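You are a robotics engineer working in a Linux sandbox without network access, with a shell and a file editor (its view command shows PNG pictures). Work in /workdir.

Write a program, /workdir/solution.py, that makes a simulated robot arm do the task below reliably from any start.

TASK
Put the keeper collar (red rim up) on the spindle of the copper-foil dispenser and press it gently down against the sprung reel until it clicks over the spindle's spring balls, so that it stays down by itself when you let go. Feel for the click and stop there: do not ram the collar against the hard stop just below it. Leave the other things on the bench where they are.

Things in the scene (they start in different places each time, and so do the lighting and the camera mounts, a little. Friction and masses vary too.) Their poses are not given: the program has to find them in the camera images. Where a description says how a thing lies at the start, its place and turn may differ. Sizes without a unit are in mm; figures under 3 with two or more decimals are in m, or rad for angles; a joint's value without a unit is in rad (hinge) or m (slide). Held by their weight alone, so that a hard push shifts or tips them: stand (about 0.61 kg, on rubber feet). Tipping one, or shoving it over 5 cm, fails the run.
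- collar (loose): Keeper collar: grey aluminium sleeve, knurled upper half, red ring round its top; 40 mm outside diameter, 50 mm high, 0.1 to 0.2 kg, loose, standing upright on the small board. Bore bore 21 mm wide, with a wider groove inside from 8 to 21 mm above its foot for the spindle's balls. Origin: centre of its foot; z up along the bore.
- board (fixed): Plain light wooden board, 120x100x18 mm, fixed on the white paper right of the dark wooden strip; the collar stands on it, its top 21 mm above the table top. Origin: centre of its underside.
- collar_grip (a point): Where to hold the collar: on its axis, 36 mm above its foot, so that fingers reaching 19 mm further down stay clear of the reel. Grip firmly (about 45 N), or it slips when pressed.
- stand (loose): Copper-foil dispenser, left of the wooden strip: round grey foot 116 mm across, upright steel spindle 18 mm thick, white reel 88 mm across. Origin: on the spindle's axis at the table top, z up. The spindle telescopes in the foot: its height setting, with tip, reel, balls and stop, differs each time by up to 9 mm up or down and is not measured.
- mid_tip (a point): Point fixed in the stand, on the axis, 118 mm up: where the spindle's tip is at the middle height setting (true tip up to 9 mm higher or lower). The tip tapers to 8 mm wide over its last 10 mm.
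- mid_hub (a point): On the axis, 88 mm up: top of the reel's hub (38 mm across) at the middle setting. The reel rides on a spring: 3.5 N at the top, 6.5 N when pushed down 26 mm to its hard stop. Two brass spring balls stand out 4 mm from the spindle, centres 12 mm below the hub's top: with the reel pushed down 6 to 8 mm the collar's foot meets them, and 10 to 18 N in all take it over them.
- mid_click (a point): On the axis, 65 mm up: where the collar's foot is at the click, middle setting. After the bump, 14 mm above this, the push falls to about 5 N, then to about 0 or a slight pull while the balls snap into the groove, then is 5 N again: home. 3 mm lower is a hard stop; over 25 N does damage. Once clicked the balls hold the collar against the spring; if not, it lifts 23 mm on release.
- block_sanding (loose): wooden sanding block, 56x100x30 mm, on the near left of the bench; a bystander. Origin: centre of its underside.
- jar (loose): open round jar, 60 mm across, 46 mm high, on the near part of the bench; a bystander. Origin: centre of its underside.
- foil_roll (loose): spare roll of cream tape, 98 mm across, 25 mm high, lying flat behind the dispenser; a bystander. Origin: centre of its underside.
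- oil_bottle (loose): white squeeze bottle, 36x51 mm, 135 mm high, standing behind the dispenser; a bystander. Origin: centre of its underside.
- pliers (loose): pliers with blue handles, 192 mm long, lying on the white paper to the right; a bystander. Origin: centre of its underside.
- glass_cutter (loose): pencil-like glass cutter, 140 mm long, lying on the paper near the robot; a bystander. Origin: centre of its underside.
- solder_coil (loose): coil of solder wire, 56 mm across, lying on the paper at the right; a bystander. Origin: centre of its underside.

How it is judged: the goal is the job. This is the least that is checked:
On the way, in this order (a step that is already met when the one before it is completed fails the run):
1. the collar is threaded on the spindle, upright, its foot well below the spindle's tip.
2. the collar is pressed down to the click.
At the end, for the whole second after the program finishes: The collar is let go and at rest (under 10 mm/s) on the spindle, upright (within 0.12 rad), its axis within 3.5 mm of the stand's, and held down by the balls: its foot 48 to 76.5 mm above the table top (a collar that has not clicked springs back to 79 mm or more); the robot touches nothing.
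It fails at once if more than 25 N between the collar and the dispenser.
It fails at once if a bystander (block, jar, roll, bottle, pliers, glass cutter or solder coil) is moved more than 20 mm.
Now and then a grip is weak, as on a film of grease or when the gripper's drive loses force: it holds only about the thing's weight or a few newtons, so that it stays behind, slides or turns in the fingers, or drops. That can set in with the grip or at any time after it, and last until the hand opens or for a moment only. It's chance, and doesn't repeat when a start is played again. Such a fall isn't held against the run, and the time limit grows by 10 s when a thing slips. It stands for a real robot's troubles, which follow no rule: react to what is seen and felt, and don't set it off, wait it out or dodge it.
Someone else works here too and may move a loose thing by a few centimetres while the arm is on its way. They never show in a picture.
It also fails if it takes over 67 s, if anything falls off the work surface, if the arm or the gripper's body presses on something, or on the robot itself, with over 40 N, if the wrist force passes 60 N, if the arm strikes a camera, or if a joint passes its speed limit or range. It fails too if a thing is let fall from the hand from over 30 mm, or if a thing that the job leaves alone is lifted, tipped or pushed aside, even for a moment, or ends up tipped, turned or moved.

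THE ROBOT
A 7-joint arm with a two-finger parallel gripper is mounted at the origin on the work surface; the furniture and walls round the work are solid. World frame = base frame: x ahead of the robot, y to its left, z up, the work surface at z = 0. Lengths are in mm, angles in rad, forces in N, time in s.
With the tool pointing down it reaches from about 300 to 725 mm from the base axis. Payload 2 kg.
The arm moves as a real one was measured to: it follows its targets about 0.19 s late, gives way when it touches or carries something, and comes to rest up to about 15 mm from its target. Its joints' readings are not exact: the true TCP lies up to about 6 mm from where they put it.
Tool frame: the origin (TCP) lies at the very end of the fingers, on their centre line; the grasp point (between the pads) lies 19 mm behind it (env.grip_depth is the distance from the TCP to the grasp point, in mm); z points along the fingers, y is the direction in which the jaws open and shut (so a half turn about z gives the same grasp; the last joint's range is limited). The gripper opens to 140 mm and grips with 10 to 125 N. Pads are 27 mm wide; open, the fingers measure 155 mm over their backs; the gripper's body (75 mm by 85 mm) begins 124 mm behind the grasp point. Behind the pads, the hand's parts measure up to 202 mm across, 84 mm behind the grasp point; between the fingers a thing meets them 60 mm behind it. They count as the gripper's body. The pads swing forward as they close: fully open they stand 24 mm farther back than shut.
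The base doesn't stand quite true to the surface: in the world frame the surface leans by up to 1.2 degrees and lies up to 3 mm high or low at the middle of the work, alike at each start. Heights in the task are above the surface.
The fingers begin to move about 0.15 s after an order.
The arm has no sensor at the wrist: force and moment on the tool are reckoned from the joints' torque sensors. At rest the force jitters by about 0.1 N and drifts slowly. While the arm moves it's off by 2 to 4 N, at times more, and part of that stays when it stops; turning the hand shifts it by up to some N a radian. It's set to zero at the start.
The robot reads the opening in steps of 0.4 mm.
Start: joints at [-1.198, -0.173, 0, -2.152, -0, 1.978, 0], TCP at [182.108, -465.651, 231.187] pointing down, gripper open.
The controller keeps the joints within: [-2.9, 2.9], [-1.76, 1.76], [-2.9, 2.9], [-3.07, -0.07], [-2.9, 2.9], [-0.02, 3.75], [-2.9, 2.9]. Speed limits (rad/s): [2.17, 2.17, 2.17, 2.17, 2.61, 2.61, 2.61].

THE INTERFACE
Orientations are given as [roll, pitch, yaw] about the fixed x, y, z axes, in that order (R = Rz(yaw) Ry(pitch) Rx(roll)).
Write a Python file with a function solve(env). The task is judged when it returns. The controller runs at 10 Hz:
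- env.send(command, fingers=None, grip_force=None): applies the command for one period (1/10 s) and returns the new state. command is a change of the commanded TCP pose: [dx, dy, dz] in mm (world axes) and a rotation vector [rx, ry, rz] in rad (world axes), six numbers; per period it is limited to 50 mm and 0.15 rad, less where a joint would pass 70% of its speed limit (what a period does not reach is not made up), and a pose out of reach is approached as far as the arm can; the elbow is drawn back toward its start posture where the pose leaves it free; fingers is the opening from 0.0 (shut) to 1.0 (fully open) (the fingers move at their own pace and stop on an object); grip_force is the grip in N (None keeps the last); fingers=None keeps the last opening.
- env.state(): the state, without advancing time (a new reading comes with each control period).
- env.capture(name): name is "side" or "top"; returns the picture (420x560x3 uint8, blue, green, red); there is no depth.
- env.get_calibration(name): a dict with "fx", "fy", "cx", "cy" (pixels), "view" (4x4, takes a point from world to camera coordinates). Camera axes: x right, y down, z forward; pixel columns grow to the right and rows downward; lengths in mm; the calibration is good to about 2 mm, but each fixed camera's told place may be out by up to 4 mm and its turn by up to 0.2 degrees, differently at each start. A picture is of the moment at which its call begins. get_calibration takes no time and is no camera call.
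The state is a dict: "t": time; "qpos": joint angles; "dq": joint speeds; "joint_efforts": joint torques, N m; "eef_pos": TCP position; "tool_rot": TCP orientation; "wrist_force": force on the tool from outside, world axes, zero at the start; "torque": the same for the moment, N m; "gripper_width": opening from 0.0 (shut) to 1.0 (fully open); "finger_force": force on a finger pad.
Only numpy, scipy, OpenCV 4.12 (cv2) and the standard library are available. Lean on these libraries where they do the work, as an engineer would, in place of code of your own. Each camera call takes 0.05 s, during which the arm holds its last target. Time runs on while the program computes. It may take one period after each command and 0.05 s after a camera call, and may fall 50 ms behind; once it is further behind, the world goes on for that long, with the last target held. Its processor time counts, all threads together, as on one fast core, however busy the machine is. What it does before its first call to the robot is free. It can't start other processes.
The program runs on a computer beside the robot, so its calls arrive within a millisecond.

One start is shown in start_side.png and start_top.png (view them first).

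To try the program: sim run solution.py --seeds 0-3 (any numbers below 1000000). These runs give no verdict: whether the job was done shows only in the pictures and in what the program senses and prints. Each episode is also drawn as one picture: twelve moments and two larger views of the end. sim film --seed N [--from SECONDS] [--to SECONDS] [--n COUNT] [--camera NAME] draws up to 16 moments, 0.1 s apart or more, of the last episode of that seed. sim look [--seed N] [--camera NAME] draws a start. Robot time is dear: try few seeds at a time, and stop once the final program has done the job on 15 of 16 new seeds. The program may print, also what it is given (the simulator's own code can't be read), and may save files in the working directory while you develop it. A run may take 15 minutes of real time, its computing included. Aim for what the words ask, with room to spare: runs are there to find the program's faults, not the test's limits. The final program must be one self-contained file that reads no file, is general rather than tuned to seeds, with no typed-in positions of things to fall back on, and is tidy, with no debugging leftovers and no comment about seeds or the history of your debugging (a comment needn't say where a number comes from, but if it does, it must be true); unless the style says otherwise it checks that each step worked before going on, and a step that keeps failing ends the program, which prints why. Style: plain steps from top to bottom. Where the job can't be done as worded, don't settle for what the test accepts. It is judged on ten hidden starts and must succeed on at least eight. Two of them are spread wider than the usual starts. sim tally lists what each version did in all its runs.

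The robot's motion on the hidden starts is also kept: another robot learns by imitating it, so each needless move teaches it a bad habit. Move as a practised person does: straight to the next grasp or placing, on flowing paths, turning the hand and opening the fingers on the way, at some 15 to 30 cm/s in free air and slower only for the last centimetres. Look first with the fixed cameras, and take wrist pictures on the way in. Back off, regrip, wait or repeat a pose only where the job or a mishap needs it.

View /workdir/start_side.png

View /workdir/start_top.png

```bash
cd /workdir; ls -la; sim --help; sim run --help; sim look --help; sim film --help; nproc; python3 -c "import numpy,scipy,cv2;print(numpy.__version__,scipy.__version__,cv2.__version__)"; python3 -c "import matplotlib"
```

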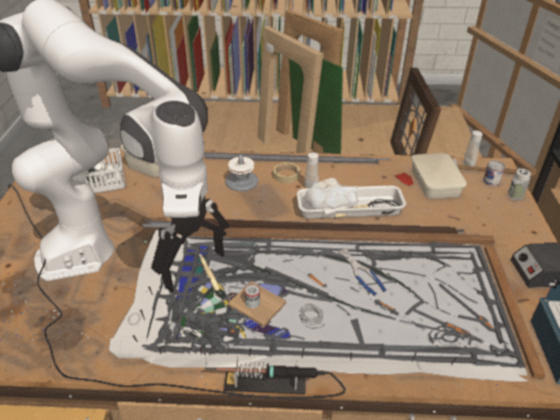

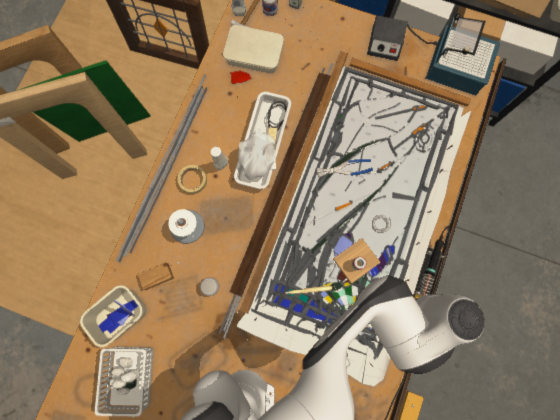

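```text
total 724
drwxr-xr-x  3 agent agent   4096 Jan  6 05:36 .
drwxr-xr-x 23 root  root    4096 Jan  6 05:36 ..
drwxr-xr-x  2 agent agent   4096 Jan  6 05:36 pics
-rw-r--r--  1 agent agent 373681 Jan  1  1970 start_side.png
-rw-r--r--  1 agent agent 350781 Jan  1  1970 start_top.png
usage: sim [-h] {run,look,film,tally} ...

positional arguments:
  {run,look,film,tally}

options:
  -h, --help            show this help message and exit
usage: sim run [-h] [--seeds SEEDS] [--film] program

positional arguments:
  program

options:
  -h, --help     show this help message and exit
  --seeds SEEDS
  --film
usage: sim look [-h] [--seed SEED] [--camera CAMERA]

options:
  -h, --help       show this help message and exit
  --seed SEED
  --camera CAMERA
usage: sim film [-h] [--seed SEED] [--from START] [--to STOP] [--n N]
                [--camera CAMERA]

options:
  -h, --help       show this help message and exit
  --seed SEED
  --from START
  --to STOP
  --n N
  --camera CAMERA
4
2.3.5 1.16.1 4.12.0
Traceback (most recent call last):
  File "<string>", line 1, in <module>
    import matplotlib
ModuleNotFoundError: No module named 'matplotlib'
```

```bash
cd /workdir; mkdir -p data; cat > grab.py <<'E'
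import numpy as np, pickle, os, time
def solve(env):
    d={'state':env.state(),'gd':env.grip_depth}
    for n in ('side','top'):
        d[n]=env.capture(n); d['c'+n]=env.get_calibration(n)
    d['top2']=env.capture('top')
    k=abs(hash(d['ctop']['view'].tobytes() if hasattr(d['ctop']['view'],'tobytes') else str(d['ctop']['view'])))%100000
    fn='data/g_%d_%d.pkl'%(int(time.time()*1000),k)
    pickle.dump(d,open(fn,'wb'))
    print(fn); print(d['state'],d['cside'],d['ctop'])
E
time sim run grab.py --seeds 0-1; ls data pics
```

```text
seed 0: ran (1.45 s)
  peaks (forces smoothed over 0.04 s; joint_speed as a share of its limit): {'wrist_N': 0.04, 'joint_speed': 0.0}
  printed:
    data/g_1799215098125_70468.pkl
    {'t': 0.0, 'qpos': array([-1.19800819e+00, -1.69632296e-01,  2.17045312e-05, -2.15090551e+00,
           -1.20139949e-07,  1.97815464e+00,  1.53977421e-05]), 'dq': array([-0.00285154, -0.00138711, -0.00231298, -0.00028596,  0.00115223,
            0.00437153,  0.00081086]), 'joint_efforts': array([ -0.07744856, -26.42534623,  -0.15728081,  24.06658377,
             0.64071815,   2.5910743 ,   0.07221285]), 'eef_pos': array([ 182.07874868, -465.55793662,  229.66620544]), 'tool_rot': array([ 3.14158883e+00,  3.11857352e-03, -1.19800215e+00]), 'wrist_force': array([0., 0., 0.]), 'torque': array([-0.00236815, -0.00153181, -0.00356208]), 'finger_force': 0.0, 'gripper_width': 1.0012714285714284} {'fx': 534.5006985515541, 'fy': 534.5006985515541, 'cx': 272.69517523272526, 'cy': 213.75803983437754, 'view': array([[ 8.69438397e-01, -4.93961689e-01, -8.87267314e-03,
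            -5.48437432e+02],
           [-3.10795558e-01, -5.32904726e-01, -7.87031559e-01,
             1.34347063e+02],
           [ 3.84035148e-01,  6.87033044e-01, -6.16848929e-01,
             1.58566890e+03],
           [ 0.00000000e+00,  0.00000000e+00,  0.00000000e+00,
             1.00000000e+00]])} {'fx': 416.66689317153407, 'fy': 416.66689317153407, 'cx': 282.531007641559, 'cy': 213.63667993015687, 'view': array([[ 3.96978388e-03, -9.99922909e-01,  1.17650825e-02,
            -1.73485951e+02],
           [-9.81570951e-01, -6.14422025e-03, -1.90999259e-01,
             5.44680777e+02],
           [ 1.91056822e-01, -1.07900375e-02, -9.81519672e-01,
             1.30521938e+03],
           [ 0.00000000e+00,  0.00000000e+00,  0.00000000e+00,
             1.00000000e+00]])}
seed 1: ran (1.45 s)
  peaks (forces smoothed over 0.04 s; joint_speed as a share of its limit): {'wrist_N': 0.04, 'joint_speed': 0.0}
  printed:
    data/g_1799215097995_32344.pkl
    {'t': 0.0, 'qpos': array([-1.19799829e+00, -1.69623225e-01,  7.90159157e-06, -2.15091536e+00,
            2.67578145e-06,  1.97818082e+00, -4.16538444e-06]), 'dq': array([-0.00244531, -0.00035545,  0.00298699,  0.00211724,  0.00150094,
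            0.00226291,  0.00160672]), 'joint_efforts': array([ -0.0701659 , -26.37115635,  -0.13122976,  24.13109077,
             0.68898982,   2.61188701,   0.07136439]), 'eef_pos': array([ 182.0794634 , -465.56198594,  229.65929686]), 'tool_rot': array([-3.14159152e+00,  3.11131658e-03, -1.19798740e+00]), 'wrist_force': array([0., 0., 0.]), 'torque': array([ 0.00351509, -0.00804237,  0.00237942]), 'finger_force': 0.0, 'gripper_width': 1.0012714285714284} {'fx': 534.5006985515541, 'fy': 534.5006985515541, 'cx': 272.69517523272526, 'cy': 213.75803983437754, 'view': array([[ 8.76233808e-01, -4.81884957e-01,  1.09596913e-03,
            -5.55688340e+02],
           [-3.06730436e-01, -5.59493418e-01, -7.69989321e-01,
             1.08139802e+02],
           [ 3.71659459e-01,  6.74354508e-01, -6.38055832e-01,
             1.59565026e+03],
           [ 0.00000000e+00,  0.00000000e+00,  0.00000000e+00,
             1.00000000e+00]])} {'fx': 416.66689317153407, 'fy': 416.66689317153407, 'cx': 282.531007641559, 'cy': 213.63667993015687, 'view': array([[-1.91933402e-02, -9.99717100e-01,  1.40476361e-02,
            -1.81382398e+02],
           [-9.85814356e-01,  1.65795458e-02, -1.67018486e-01,
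             5.18132816e+02],
           [ 1.66738333e-01, -1.70540039e-02, -9.85853686e-01,
             1.31389565e+03],
           [ 0.00000000e+00,  0.00000000e+00,  0.00000000e+00,
             1.00000000e+00]])}
2 run
data:
g_1799215097995_32344.pkl
g_1799215098125_70468.pkl

pics:

real	0m7.615s
user	0m0.013s
sys	0m0.013s
```

```bash
cd /workdir; rm data/*; sed -i "s/; print(d\['state'\].*//" grab.py; sim run grab.py --seeds 0-15 > log.txt; python3 - <<'E'
import re,os
t=open('log.txt').read()
for s,f in re.findall(r'seed (\d+):.*?(data/g_\S+)',t,re.S): os.rename(f,'data/s%s.pkl'%s)
E
ls data pics; tail -8 log.txt
cat > crops.py <<'E'
import pickle,numpy as np,cv2
def proj(c,P):
    v=np.array(c['view']);p=np.atleast_2d(P)@v[:3,:3].T+v[:3,3]
    return np.c_[c['fx']*p[:,0]/p[:,2]+c['cx'],c['fy']*p[:,1]/p[:,2]+c['cy']]
D=[pickle.load(open('data/s%d.pkl'%i,'rb')) for i in range(16)]
for n,(x0,y0,x1,y1) in dict(top=(130,150,430,330),side=(150,130,400,350)).items():
    ims=[cv2.resize(d[n][y0:y1,x0:x1],None,fx=1.6,fy=1.6,interpolation=cv2.INTER_CUBIC) for d in D]
    cv2.imwrite('m_%s.png'%n,np.vstack([np.hstack(ims[i:i+4]) for i in range(0,16,4)]))
for d in D:
    print([(-np.array(d[c]['view'])[:3,:3].T@np.array(d[c]['view'])[:3,3]).round() for c in('ctop','cside')], (d['top'].astype(float)-d['top2']).std())
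E
python3 crops.py
```

View /workdir/m_top.png

View /workdir/m_side.png

```text
data:
s0.pkl
s1.pkl
s10.pkl
s11.pkl
s12.pkl
s13.pkl
s14.pkl
s15.pkl
s2.pkl
s3.pkl
s4.pkl
s5.pkl
s6.pkl
s7.pkl
s8.pkl
s9.pkl

pics:
  peaks (forces smoothed over 0.04 s; joint_speed as a share of its limit): {'wrist_N': 0.04, 'joint_speed': 0.0}
  printed:
    data/g_1799215259697_45324.pkl
seed 15: ran (1.45 s)
  peaks (forces smoothed over 0.04 s; joint_speed as a share of its limit): {'wrist_N': 0.04, 'joint_speed': 0.0}
  printed:
    data/g_1799215261468_60196.pkl
16 run
[array([ 286., -156., 1387.]), array([  -90., -1289.,  1079.])] 0.769545912636258
[array([ 288., -168., 1384.]), array([  -73., -1283.,  1102.])] 0.7936369964065831
[array([ 273., -174., 1411.]), array([  -68., -1290.,  1097.])] 0.7824844280897547
[array([ 288., -174., 1406.]), array([  -91., -1293.,  1093.])] 0.7882030254341376
[array([ 290., -169., 1382.]), array([  -84., -1281.,  1102.])] 0.7791956889894246
[array([ 264., -168., 1411.]), array([  -61., -1293.,  1087.])] 0.7967832327643996
[array([ 272., -187., 1411.]), array([  -87., -1295.,  1102.])] 0.7962129154447404
[array([ 290., -158., 1381.]), array([  -88., -1309.,  1072.])] 0.8258773593569524
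[array([ 263., -161., 1401.]), array([  -61., -1279.,  1095.])] 0.787964730160921
[array([ 260., -174., 1407.]), array([  -71., -1309.,  1087.])] 0.8078248510941589
[array([ 276., -171., 1414.]), array([  -76., -1270.,  1077.])] 0.7514846646550645
[array([ 266., -170., 1381.]), array([  -86., -1291.,  1082.])] 0.7958660548090405
[array([ 269., -176., 1414.]), array([  -67., -1301.,  1097.])] 0.7934952967090059
[array([ 288., -183., 1389.]), array([  -63., -1306.,  1082.])] 0.7532931183483244
[array([ 264., -174., 1381.]), array([  -57., -1275.,  1083.])] 0.767604576221574
[array([ 266., -184., 1380.]), array([  -58., -1306.,  1097.])] 0.7515837554364599
```

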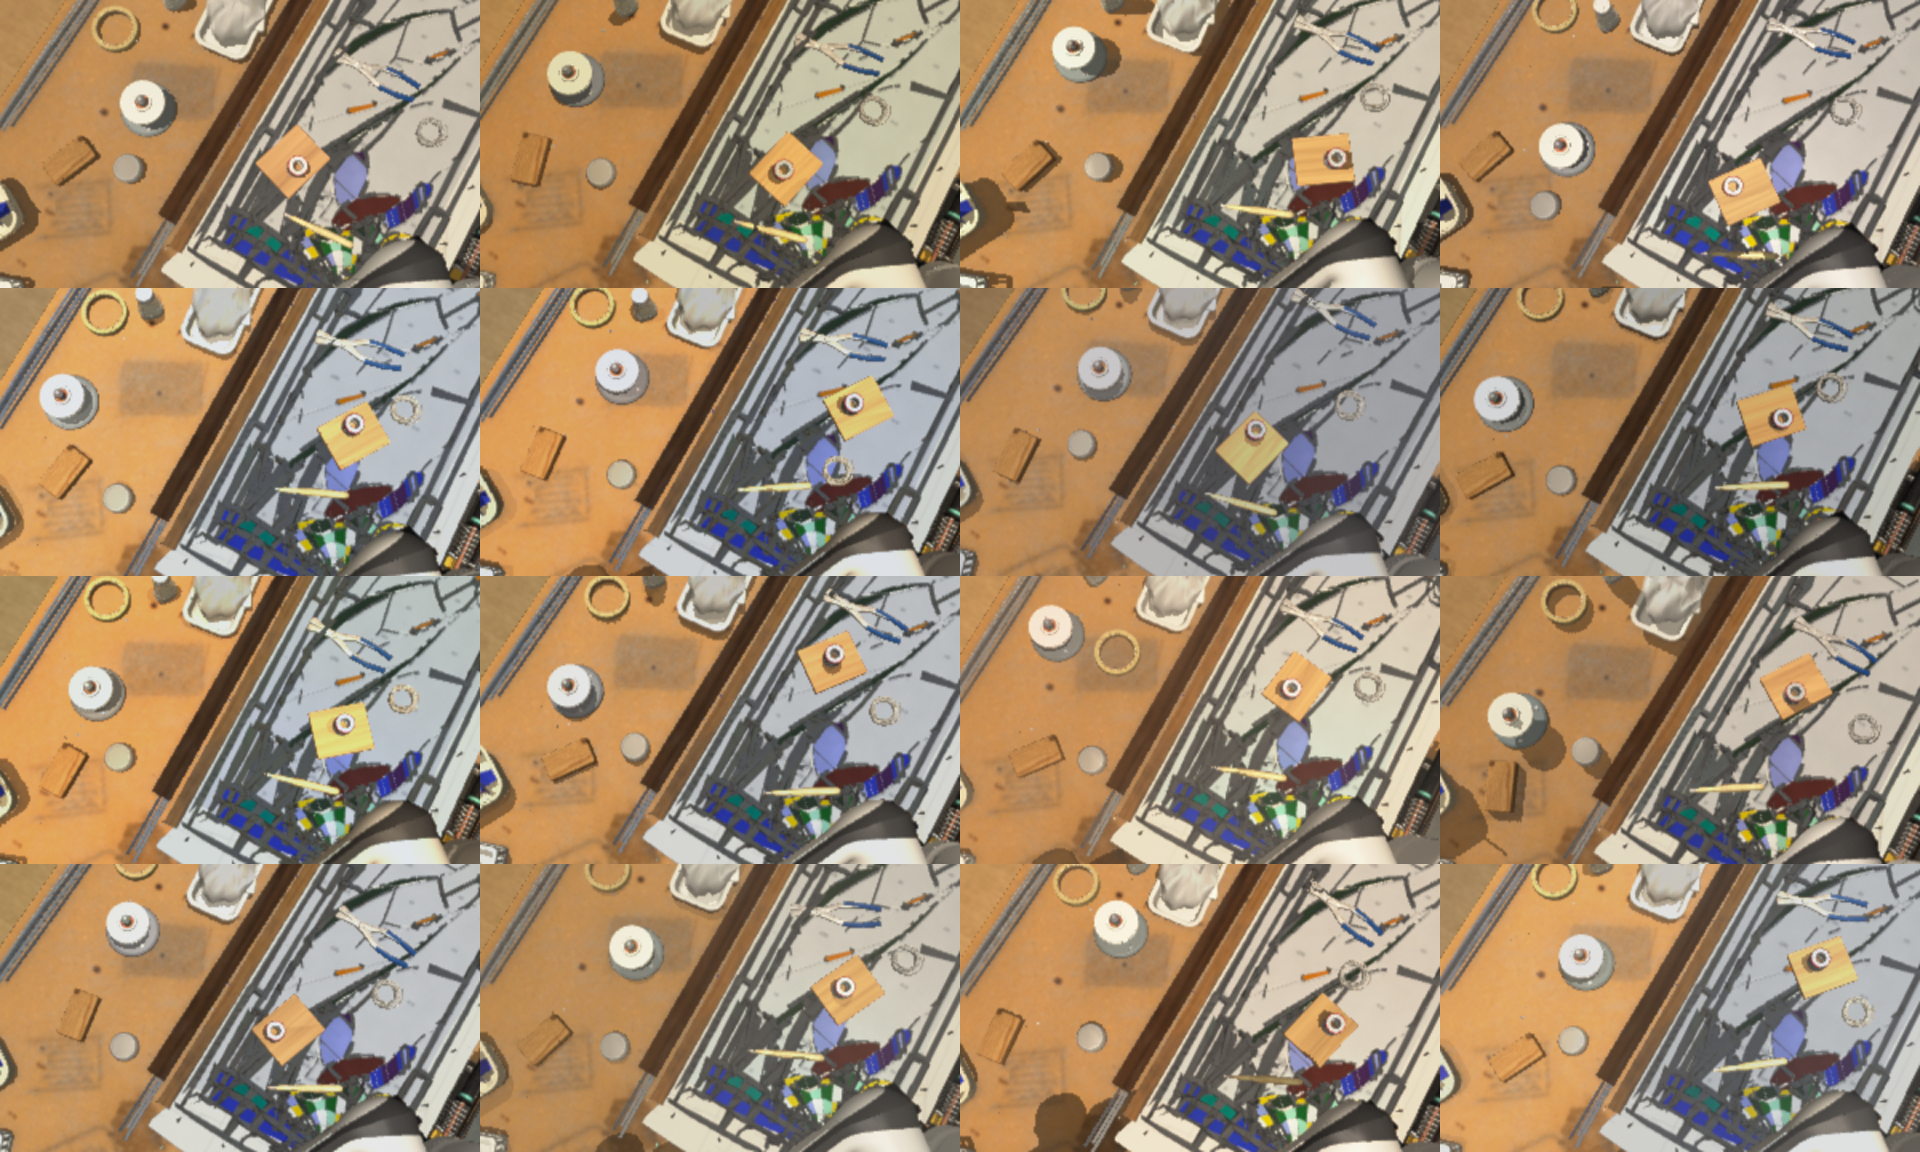

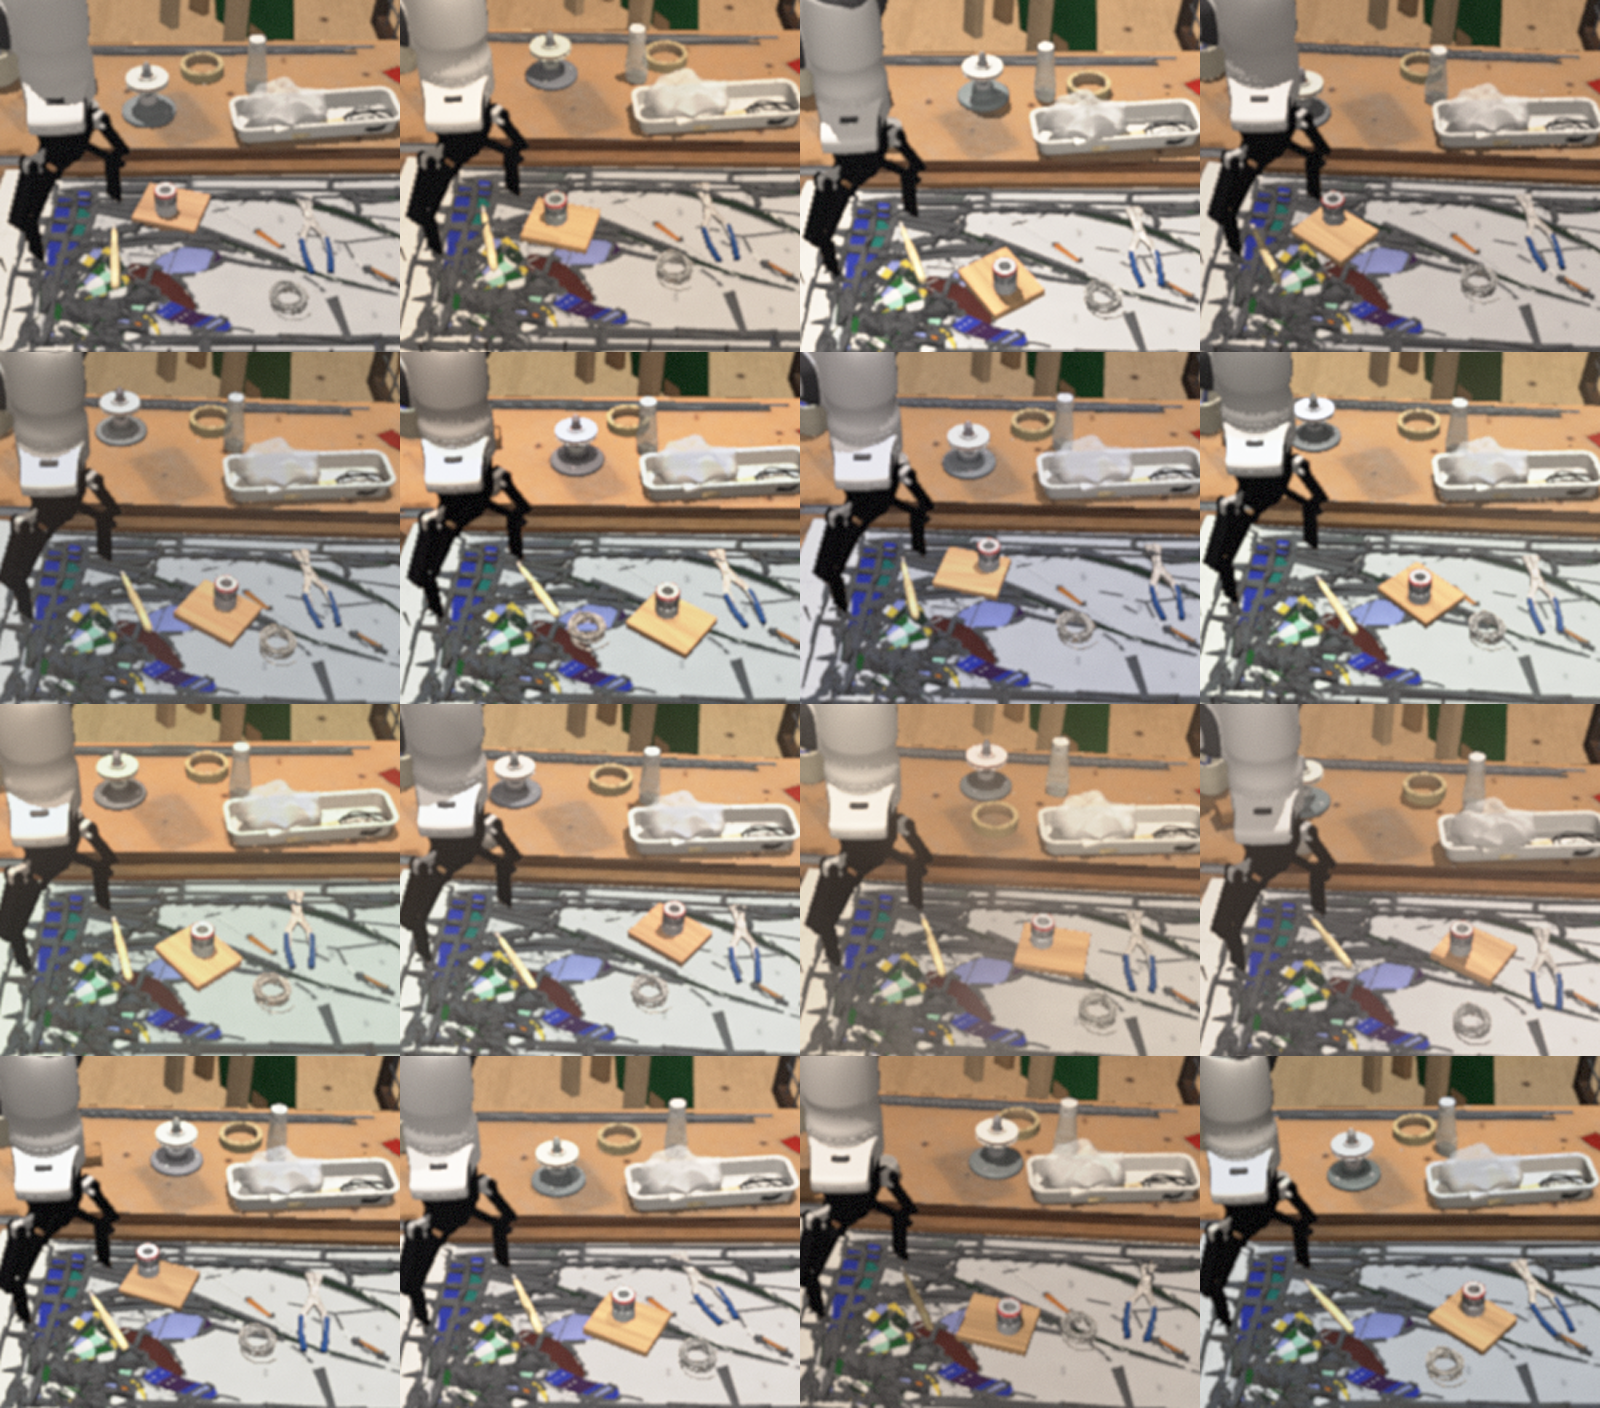

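```bash
cd /workdir; cat > util.py <<'E'
import pickle,numpy as np,cv2
def proj(c,P):
    v=np.array(c['view']);p=np.atleast_2d(P)@v[:3,:3].T+v[:3,3]
    return np.c_[c['fx']*p[:,0]/p[:,2]+c['cx'],c['fy']*p[:,1]/p[:,2]+c['cy']]
def back(c,uv,z):
    v=np.array(c['view']);R=v[:3,:3];o=-R.T@v[:3,3]
    d=R.T@np.array([(uv[0]-c['cx'])/c['fx'],(uv[1]-c['cy'])/c['fy'],1])
    return o+d*(z-o[2])/d[2]
def crop(im,uv,r,s,interp=cv2.INTER_NEAREST):
    u,v=int(round(uv[0])),int(round(uv[1]))
    im=cv2.copyMakeBorder(im,r,r,r,r,cv2.BORDER_CONSTANT)
    return cv2.resize(im[v:v+2*r,u:u+2*r],None,fx=s,fy=s,interpolation=interp)
def load(n=16): return [pickle.load(open('data/s%d.pkl'%i,'rb')) for i in range(n)]
E
cat > z.py <<'E'
from util import *
D=load()
col={0:(298,165),1:(783-480,169),2:(1336-960,157),6:(1256-960,429-288),8:(344,723-576),10:(1291-960,687-576)}
st={0:(142,101),1:(569-480,72),2:(1074-960,47),6:(1100-960,367-288),8:(90,687-576),10:(1049-960,625-576)}
rows=[[],[],[],[]]
for k in col:
    d=D[k]
    f=lambda p:(p[0]/1.6+130,p[1]/1.6+150)
    c=back(d['ctop'],f(col[k]),71);s=back(d['ctop'],f(st[k]),85)
    print(k,c,s)
    rows[0].append(crop(d['top'],f(col[k]),15,10))
    rows[1].append(crop(d['side'],proj(d['cside'],c-[0,0,25])[0],15,10))
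    rows[2].append(crop(d['top'],f(st[k]),25,6))
    rows[3].append(crop(d['side'],proj(d['cside'],s-[0,0,35])[0],25,6))
cv2.imwrite('z.png',np.vstack([np.hstack(r) for r in rows]))
E
python3 z.py
```

View /workdir/z.png

```text
0 [ 415.58220986 -277.67625074   71.        ] [539.821677    32.41830329  85.        ]
1 [ 374.38877862 -303.62704084   71.        ] [573.20809878 116.69768193  85.        ]
2 [ 404.84313732 -445.58867665   71.        ] [645.04928294  80.90945543  85.        ]
6 [ 442.07555988 -298.81339471   71.        ] [559.58109729  20.69177809  85.        ]
8 [ 438.07851502 -391.34594195   71.        ] [521.68862751 116.55511895  85.        ]
10 [ 503.90583473 -382.09264112   71.        ] [642.94671095 110.68104273  85.        ]
```

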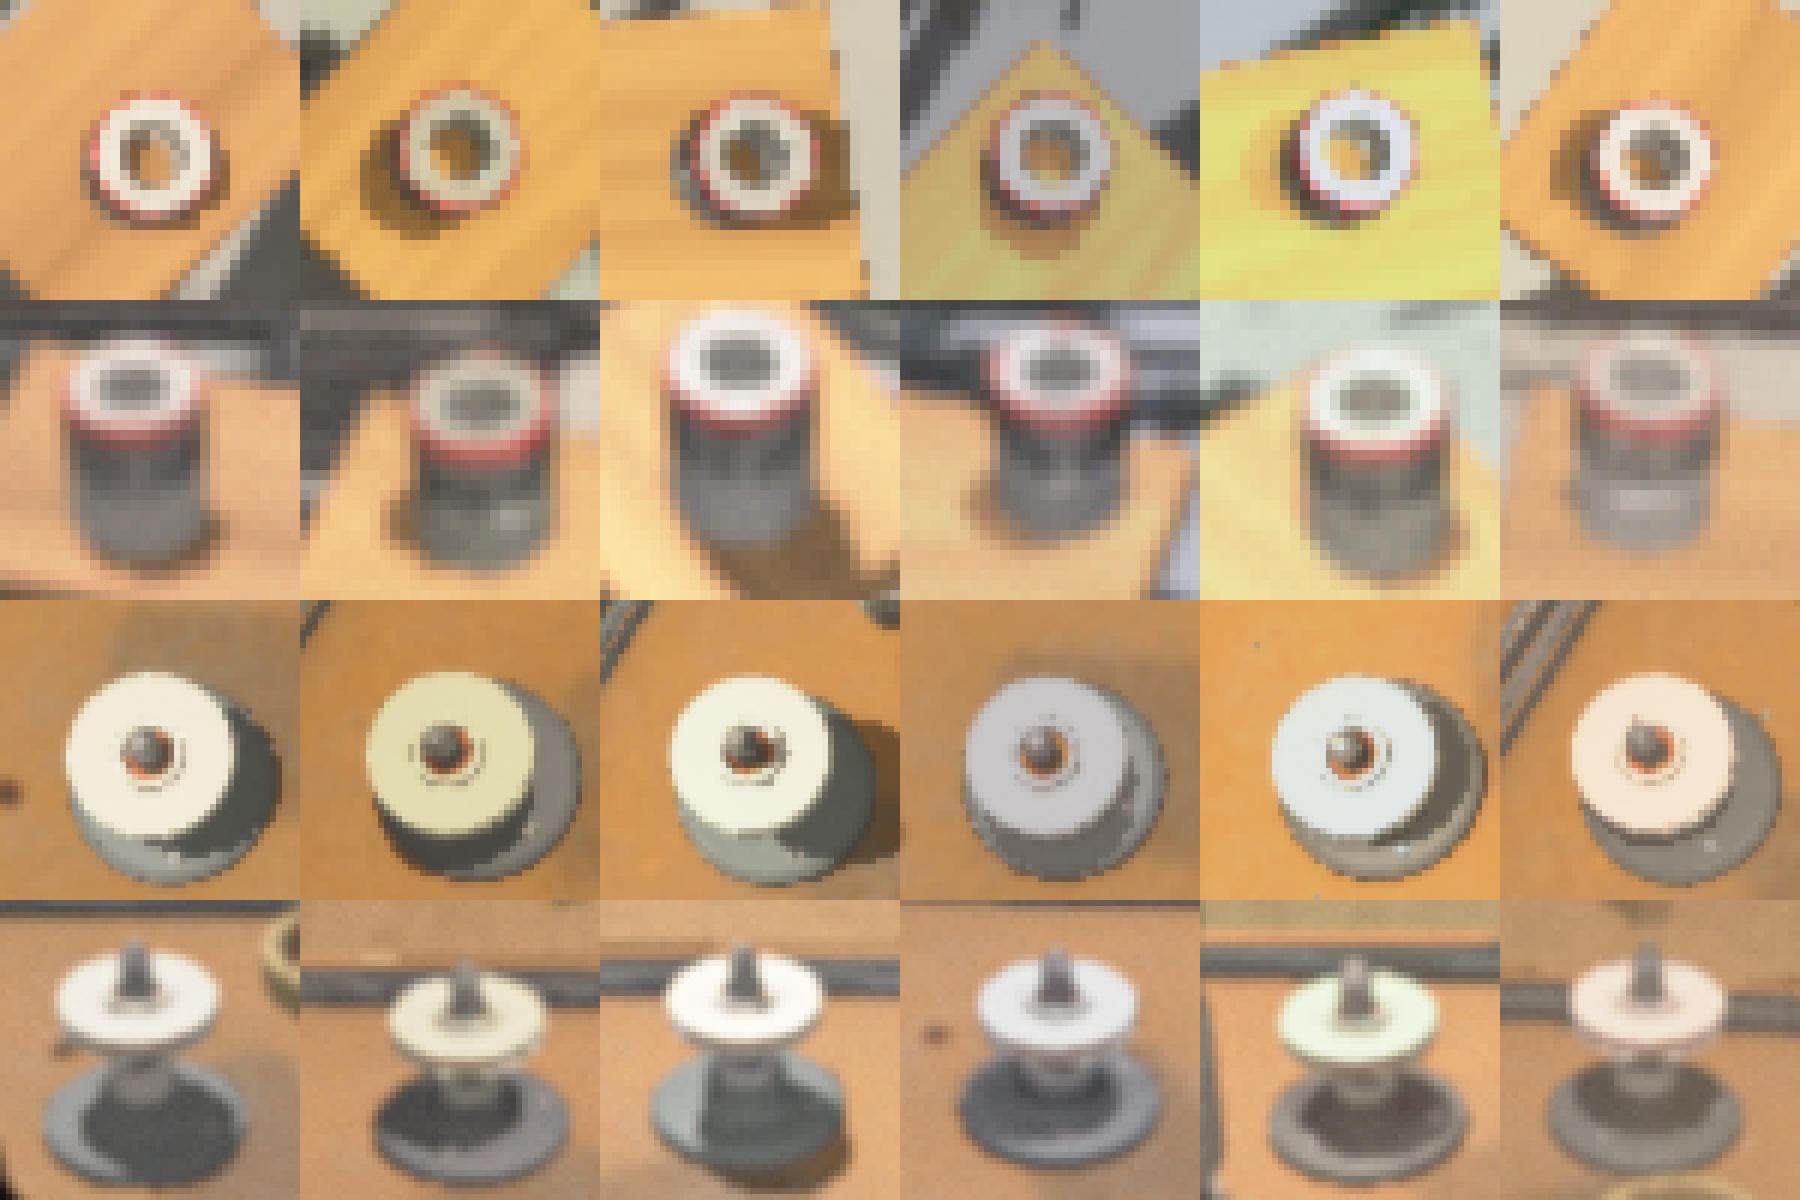

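```bash
cd /workdir; cat > vis.py <<'E'
import cv2
import numpy as np
from scipy.ndimage import map_coordinates
from scipy.optimize import least_squares

# Upright cylinders (radius, bottom, top, BGR colour) in painting order.
COLLAR_LOOK = [(20, -50, -25, (110, 110, 110)), (20, -25, -6, (85, 85, 85)),
               (20.6, -6, 0, (85, 85, 180)), (18.8, 0, 0, (215, 215, 215)),
               (10.5, 0, 0, (105, 110, 115))]
REEL_LOOK = [(56, 0, 0, (90, 120, 150)), (44, 0, 0, (225, 225, 225)),
             (10, 4, 26, (95, 100, 110))]


class Camera:
    def __init__(self, env, name):
        c = env.get_calibration(name)
        view = np.asarray(c["view"], float)
        self.env, self.name = env, name
        self.rot, self.shift = view[:3, :3], view[:3, 3]
        self.focal, self.centre = np.array([c["fx"], c["fy"]]), np.array([c["cx"], c["cy"]])
        self.origin = -self.rot.T @ self.shift

    def capture(self):
        return self.env.capture(self.name).astype(np.float32)

    def project(self, points):
        p = np.asarray(points) @ self.rot.T + self.shift
        return p[..., :2] / p[..., 2:] * self.focal + self.centre

    def at_height(self, pixel, z):
        ray = np.append((pixel - self.centre) / self.focal, 1.0) @ self.rot
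        return self.origin + ray * (z - self.origin[2]) / ray[2]


ANGLES = np.linspace(0, 2 * np.pi, 48, endpoint=False)
RING = np.c_[np.cos(ANGLES), np.sin(ANGLES), 0 * ANGLES]
UP = np.array([0, 0, 1.0])


def match(cam, image, look, near, reach, zoom):
    fine = 8
    outlines = [cam.project(np.vstack([near + r * RING + lo * UP, near + r * RING + hi * UP])) for r, lo, hi, _ in look]
    corner = np.floor(np.vstack(outlines).min(0)).astype(int) - 1
    size = np.ceil(np.vstack(outlines).max(0)).astype(int) + 2 - corner
    drawing = np.zeros((size[1] * fine, size[0] * fine, 4), np.uint8)
    drawing[..., :3] = (100, 120, 140)
    for outline, part in zip(outlines, look):
        hull = cv2.convexHull(np.round(((outline - corner + 0.5) * fine - 0.5) * 16).astype(np.int32))
        cv2.fillConvexPoly(drawing, hull, (*part[3], 255), shift=4)
    drawing = cv2.resize(cv2.GaussianBlur(drawing, (0, 0), 0.6 * fine), tuple(size * zoom), interpolation=cv2.INTER_AREA).astype(np.float32)
    margin = int(np.ceil(reach * cam.focal[0] / np.linalg.norm(near - cam.origin)))
    lo = np.maximum(corner - margin, 0)
    hi = np.minimum(corner + size + margin, image.shape[1::-1])
    window = cv2.resize(image[lo[1]:hi[1], lo[0]:hi[0]], None, fx=zoom, fy=zoom, interpolation=cv2.INTER_CUBIC)
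    scores = cv2.matchTemplate(window, drawing[..., :3].copy(), cv2.TM_CCOEFF_NORMED, mask=(drawing[..., 3] > 150).astype(np.uint8))
    _, score, _, best = cv2.minMaxLoc(np.nan_to_num(scores, posinf=0, neginf=0))
    return cam.at_height(cam.project(near) + lo + np.array(best) / zoom - corner, near[2]), score


def find(cam, image, look, near, reach):
    p, s = match(cam, image, look, near, reach, 1)
    return match(cam, image, look, p, 5, 8)


def rim(cam, image, near):
    radii = np.arange(34, 54.1, 0.5)
    px = cam.project(near + radii[None, :, None] * RING[:, None, :])
    prof = cv2.remap(image[..., 0].copy(), px.astype(np.float32), None, cv2.INTER_CUBIC)
    from scipy.ndimage import gaussian_filter1d
    g = -gaussian_filter1d(prof, 3, axis=1, order=1)
    pts = radii[g.argmax(1), None] * RING[:, :2]
    fit = least_squares(lambda c: np.linalg.norm(pts - c[:2], axis=1) - c[2], [0, 0, 44], loss="cauchy", f_scale=0.7)
    return near + [*fit.x[:2], 0], fit.x[2], np.mean(abs(fit.fun) < 1.5)


def tri(cams, pts):
    A = 0; b = 0
    for c, p in zip(cams, pts):
        d = (p - c.origin) / np.linalg.norm(p - c.origin); M = np.eye(3) - np.outer(d, d)
        A = A + M; b = b + M @ p
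    x = np.linalg.solve(A, b)
    return x, 2 * M @ (p - x)
E
cat > t1.py <<'E'
from util import *
from vis import *
import time
np.set_printoptions(precision=1,suppress=True,linewidth=200)
class E:
    def __init__(s,d): s.d=d
    def get_calibration(s,n): return s.d['c'+n]
    def capture(s,n): return s.d[n]
cv2.setNumThreads(1)
for k,d in enumerate(load()):
    e=E(d);T,S=Camera(e,'top'),Camera(e,'side');it,iS=T.capture(),S.capture()
    t=time.process_time()
    c,sc=find(T,it,COLLAR_LOOK,np.array([450,-300,71.]),400)
    t1=time.process_time()-t
    c2,sc2=find(S,iS,COLLAR_LOOK,c,40)
    t2=time.process_time()-t-t1
    r,sr=find(T,it,REEL_LOOK,np.array([500,0,84.]),400)
    r2,sr2=find(S,iS,REEL_LOOK,r,40)
    rr,R,q=rim(T,it,r);rr2,R2,q2=rim(S,iS,r2)
    print(k,'%.2f %.2f'%(sc,sc2),*tri([T,S],[c,c2]),'| %.2f %.2f'%(sr,sr2),*tri([T,S],[rr,rr2]),(rr-r)[:2],(rr2-r2)[:2],'%.1f %.1f %.2f %.2f  t %.2f %.3f'%(R,R2,q,q2,t1,t2))
E
python3 t1.py
```

```text
0 0.89 0.94 [ 413.8 -275.1   71.7] [-5.2  1.9 -0.7] | 0.89 0.91 [535.8  33.8  88.2] [-5.8  2.1 -0.8] [0.3 0.1] [ 0. -0.] 44.3 44.4 1.00 0.81  t 0.07 0.025
1 0.92 0.87 [ 379.  -306.4   67.6] [ 5.8 -2.1  0.6] | 0.86 0.90 [579.7 118.8  73.1] [ 6.7 -2.5  0.9] [-0.2  0.6] [1.  2.1] 44.1 43.9 0.96 0.79  t 0.06 0.023
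2 0.91 0.95 [ 403.1 -444.    80.6] [-2.3  0.8 -0.4] | 0.84 0.90 [642.8  83.   90.3] [-3.9  1.4 -0.8] [ 0.7 -0.2] [0.6 1.7] 43.9 45.2 1.00 0.90  t 0.06 0.023
3 0.77 0.91 [ 355.  -276.7   72.7] [ 1.1 -0.4  0.1] | 0.90 0.45 [439.   66.8  78.7] [ 1.6 -0.6  0.1] [ 0.1 -0. ] [0.6 2.3] 43.9 44.6 0.98 0.52  t 0.06 0.022
4 0.91 0.95 [ 476.2 -411.4   73.5] [ 2.9 -1.1  0.6] | 0.85 0.93 [545.8 169.6  80.8] [ 0.3 -0.1  0. ] [0.5 0.3] [0.3 1.4] 43.8 44.2 1.00 0.79  t 0.06 0.023
5 0.95 0.94 [ 503.7 -450.1   78.1] [ 0.2 -0.1  0.1] | 0.88 0.86 [576.1  32.9  87.5] [-1.   0.3 -0.2] [0.2 0.4] [0.4 0.7] 44.0 45.6 0.98 0.90  t 0.06 0.024
6 0.91 0.93 [ 443.2 -297.9   78.9] [ 0.7 -0.3  0.1] | 0.89 0.90 [562.2  23.4  79.9] [ 2.9 -1.1  0.5] [0.4 0.4] [0.4 0.6] 43.8 44.1 0.98 0.83  t 0.06 0.021
7 0.95 0.94 [ 460.4 -399.5   74.7] [-4.5  1.7 -0.9] | 0.88 0.92 [505.  165.2  76.6] [-4.1  1.4 -0.3] [0.5 0.2] [-0.1  0.6] 43.8 45.4 0.94 0.73  t 0.06 0.024
8 0.89 0.94 [ 441.2 -393.8   70.8] [ 2.5 -0.9  0.5] | 0.85 0.88 [526.  119.6  70.1] [ 3.3 -1.1  0.4] [0.3 0.1] [0.8 0.9] 43.7 44.0 1.00 0.81  t 0.06 0.023
9 0.97 0.94 [ 582.6 -391.9   76. ] [-9.5  3.5 -2.9] | 0.86 0.90 [509.3 151.6  74.4] [-11.8   3.7  -1.4] [0.2 0.6] [0.9 1.2] 43.7 44.3 0.98 0.88  t 0.06 0.023
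10 0.96 0.85 [ 501.5 -381.5   78.8] [-2.3  0.9 -0.5] | 0.92 0.93 [639.3 109.4  89.9] [-3.1  1.2 -0.6] [0.5 0.7] [0.7 0.8] 44.1 44.6 0.85 0.79  t 0.06 0.025
11 0.92 0.93 [ 523.3 -403.2   82.3] [ 4.8 -1.9  1.3] | 0.83 0.54 [464.2 157.6  92.8] [ 5.1 -1.7  0.3] [0.6 0.5] [0.2 1. ] 43.8 42.3 1.00 0.54  t 0.06 0.023
12 0.89 0.93 [ 400.1 -255.6   71.5] [-4.7  1.5 -0.6] | 0.88 0.90 [614.6  54.7  75. ] [-5.8  2.  -1.2] [0.3 0.4] [1.4 1.7] 43.9 44.9 0.90 0.83  t 0.07 0.021
13 0.96 0.94 [ 467.4 -415.7   74.9] [-3.7  1.3 -0.7] | 0.93 0.92 [556.2  10.8  75.5] [-4.2  1.5 -0.6] [0.6 0.3] [0.4 0.3] 43.7 44.7 1.00 0.92  t 0.07 0.024
14 0.96 0.89 [ 431.5 -439.3   69.3] [ 0.3 -0.1  0.1] | 0.92 0.93 [635.1   0.4  81. ] [ 1.1 -0.4  0.3] [1.3 0.4] [1.  1.6] 44.4 44.2 0.79 0.79  t 0.06 0.024
15 0.97 0.92 [ 544.9 -448.8   72.7] [-1.5  0.5 -0.4] | 0.88 0.88 [550.7  31.3  80.1] [ 0.1 -0.   0. ] [0.2 0.6] [0.1 0.4] 44.1 44.2 0.96 0.88  t 0.06 0.023
```

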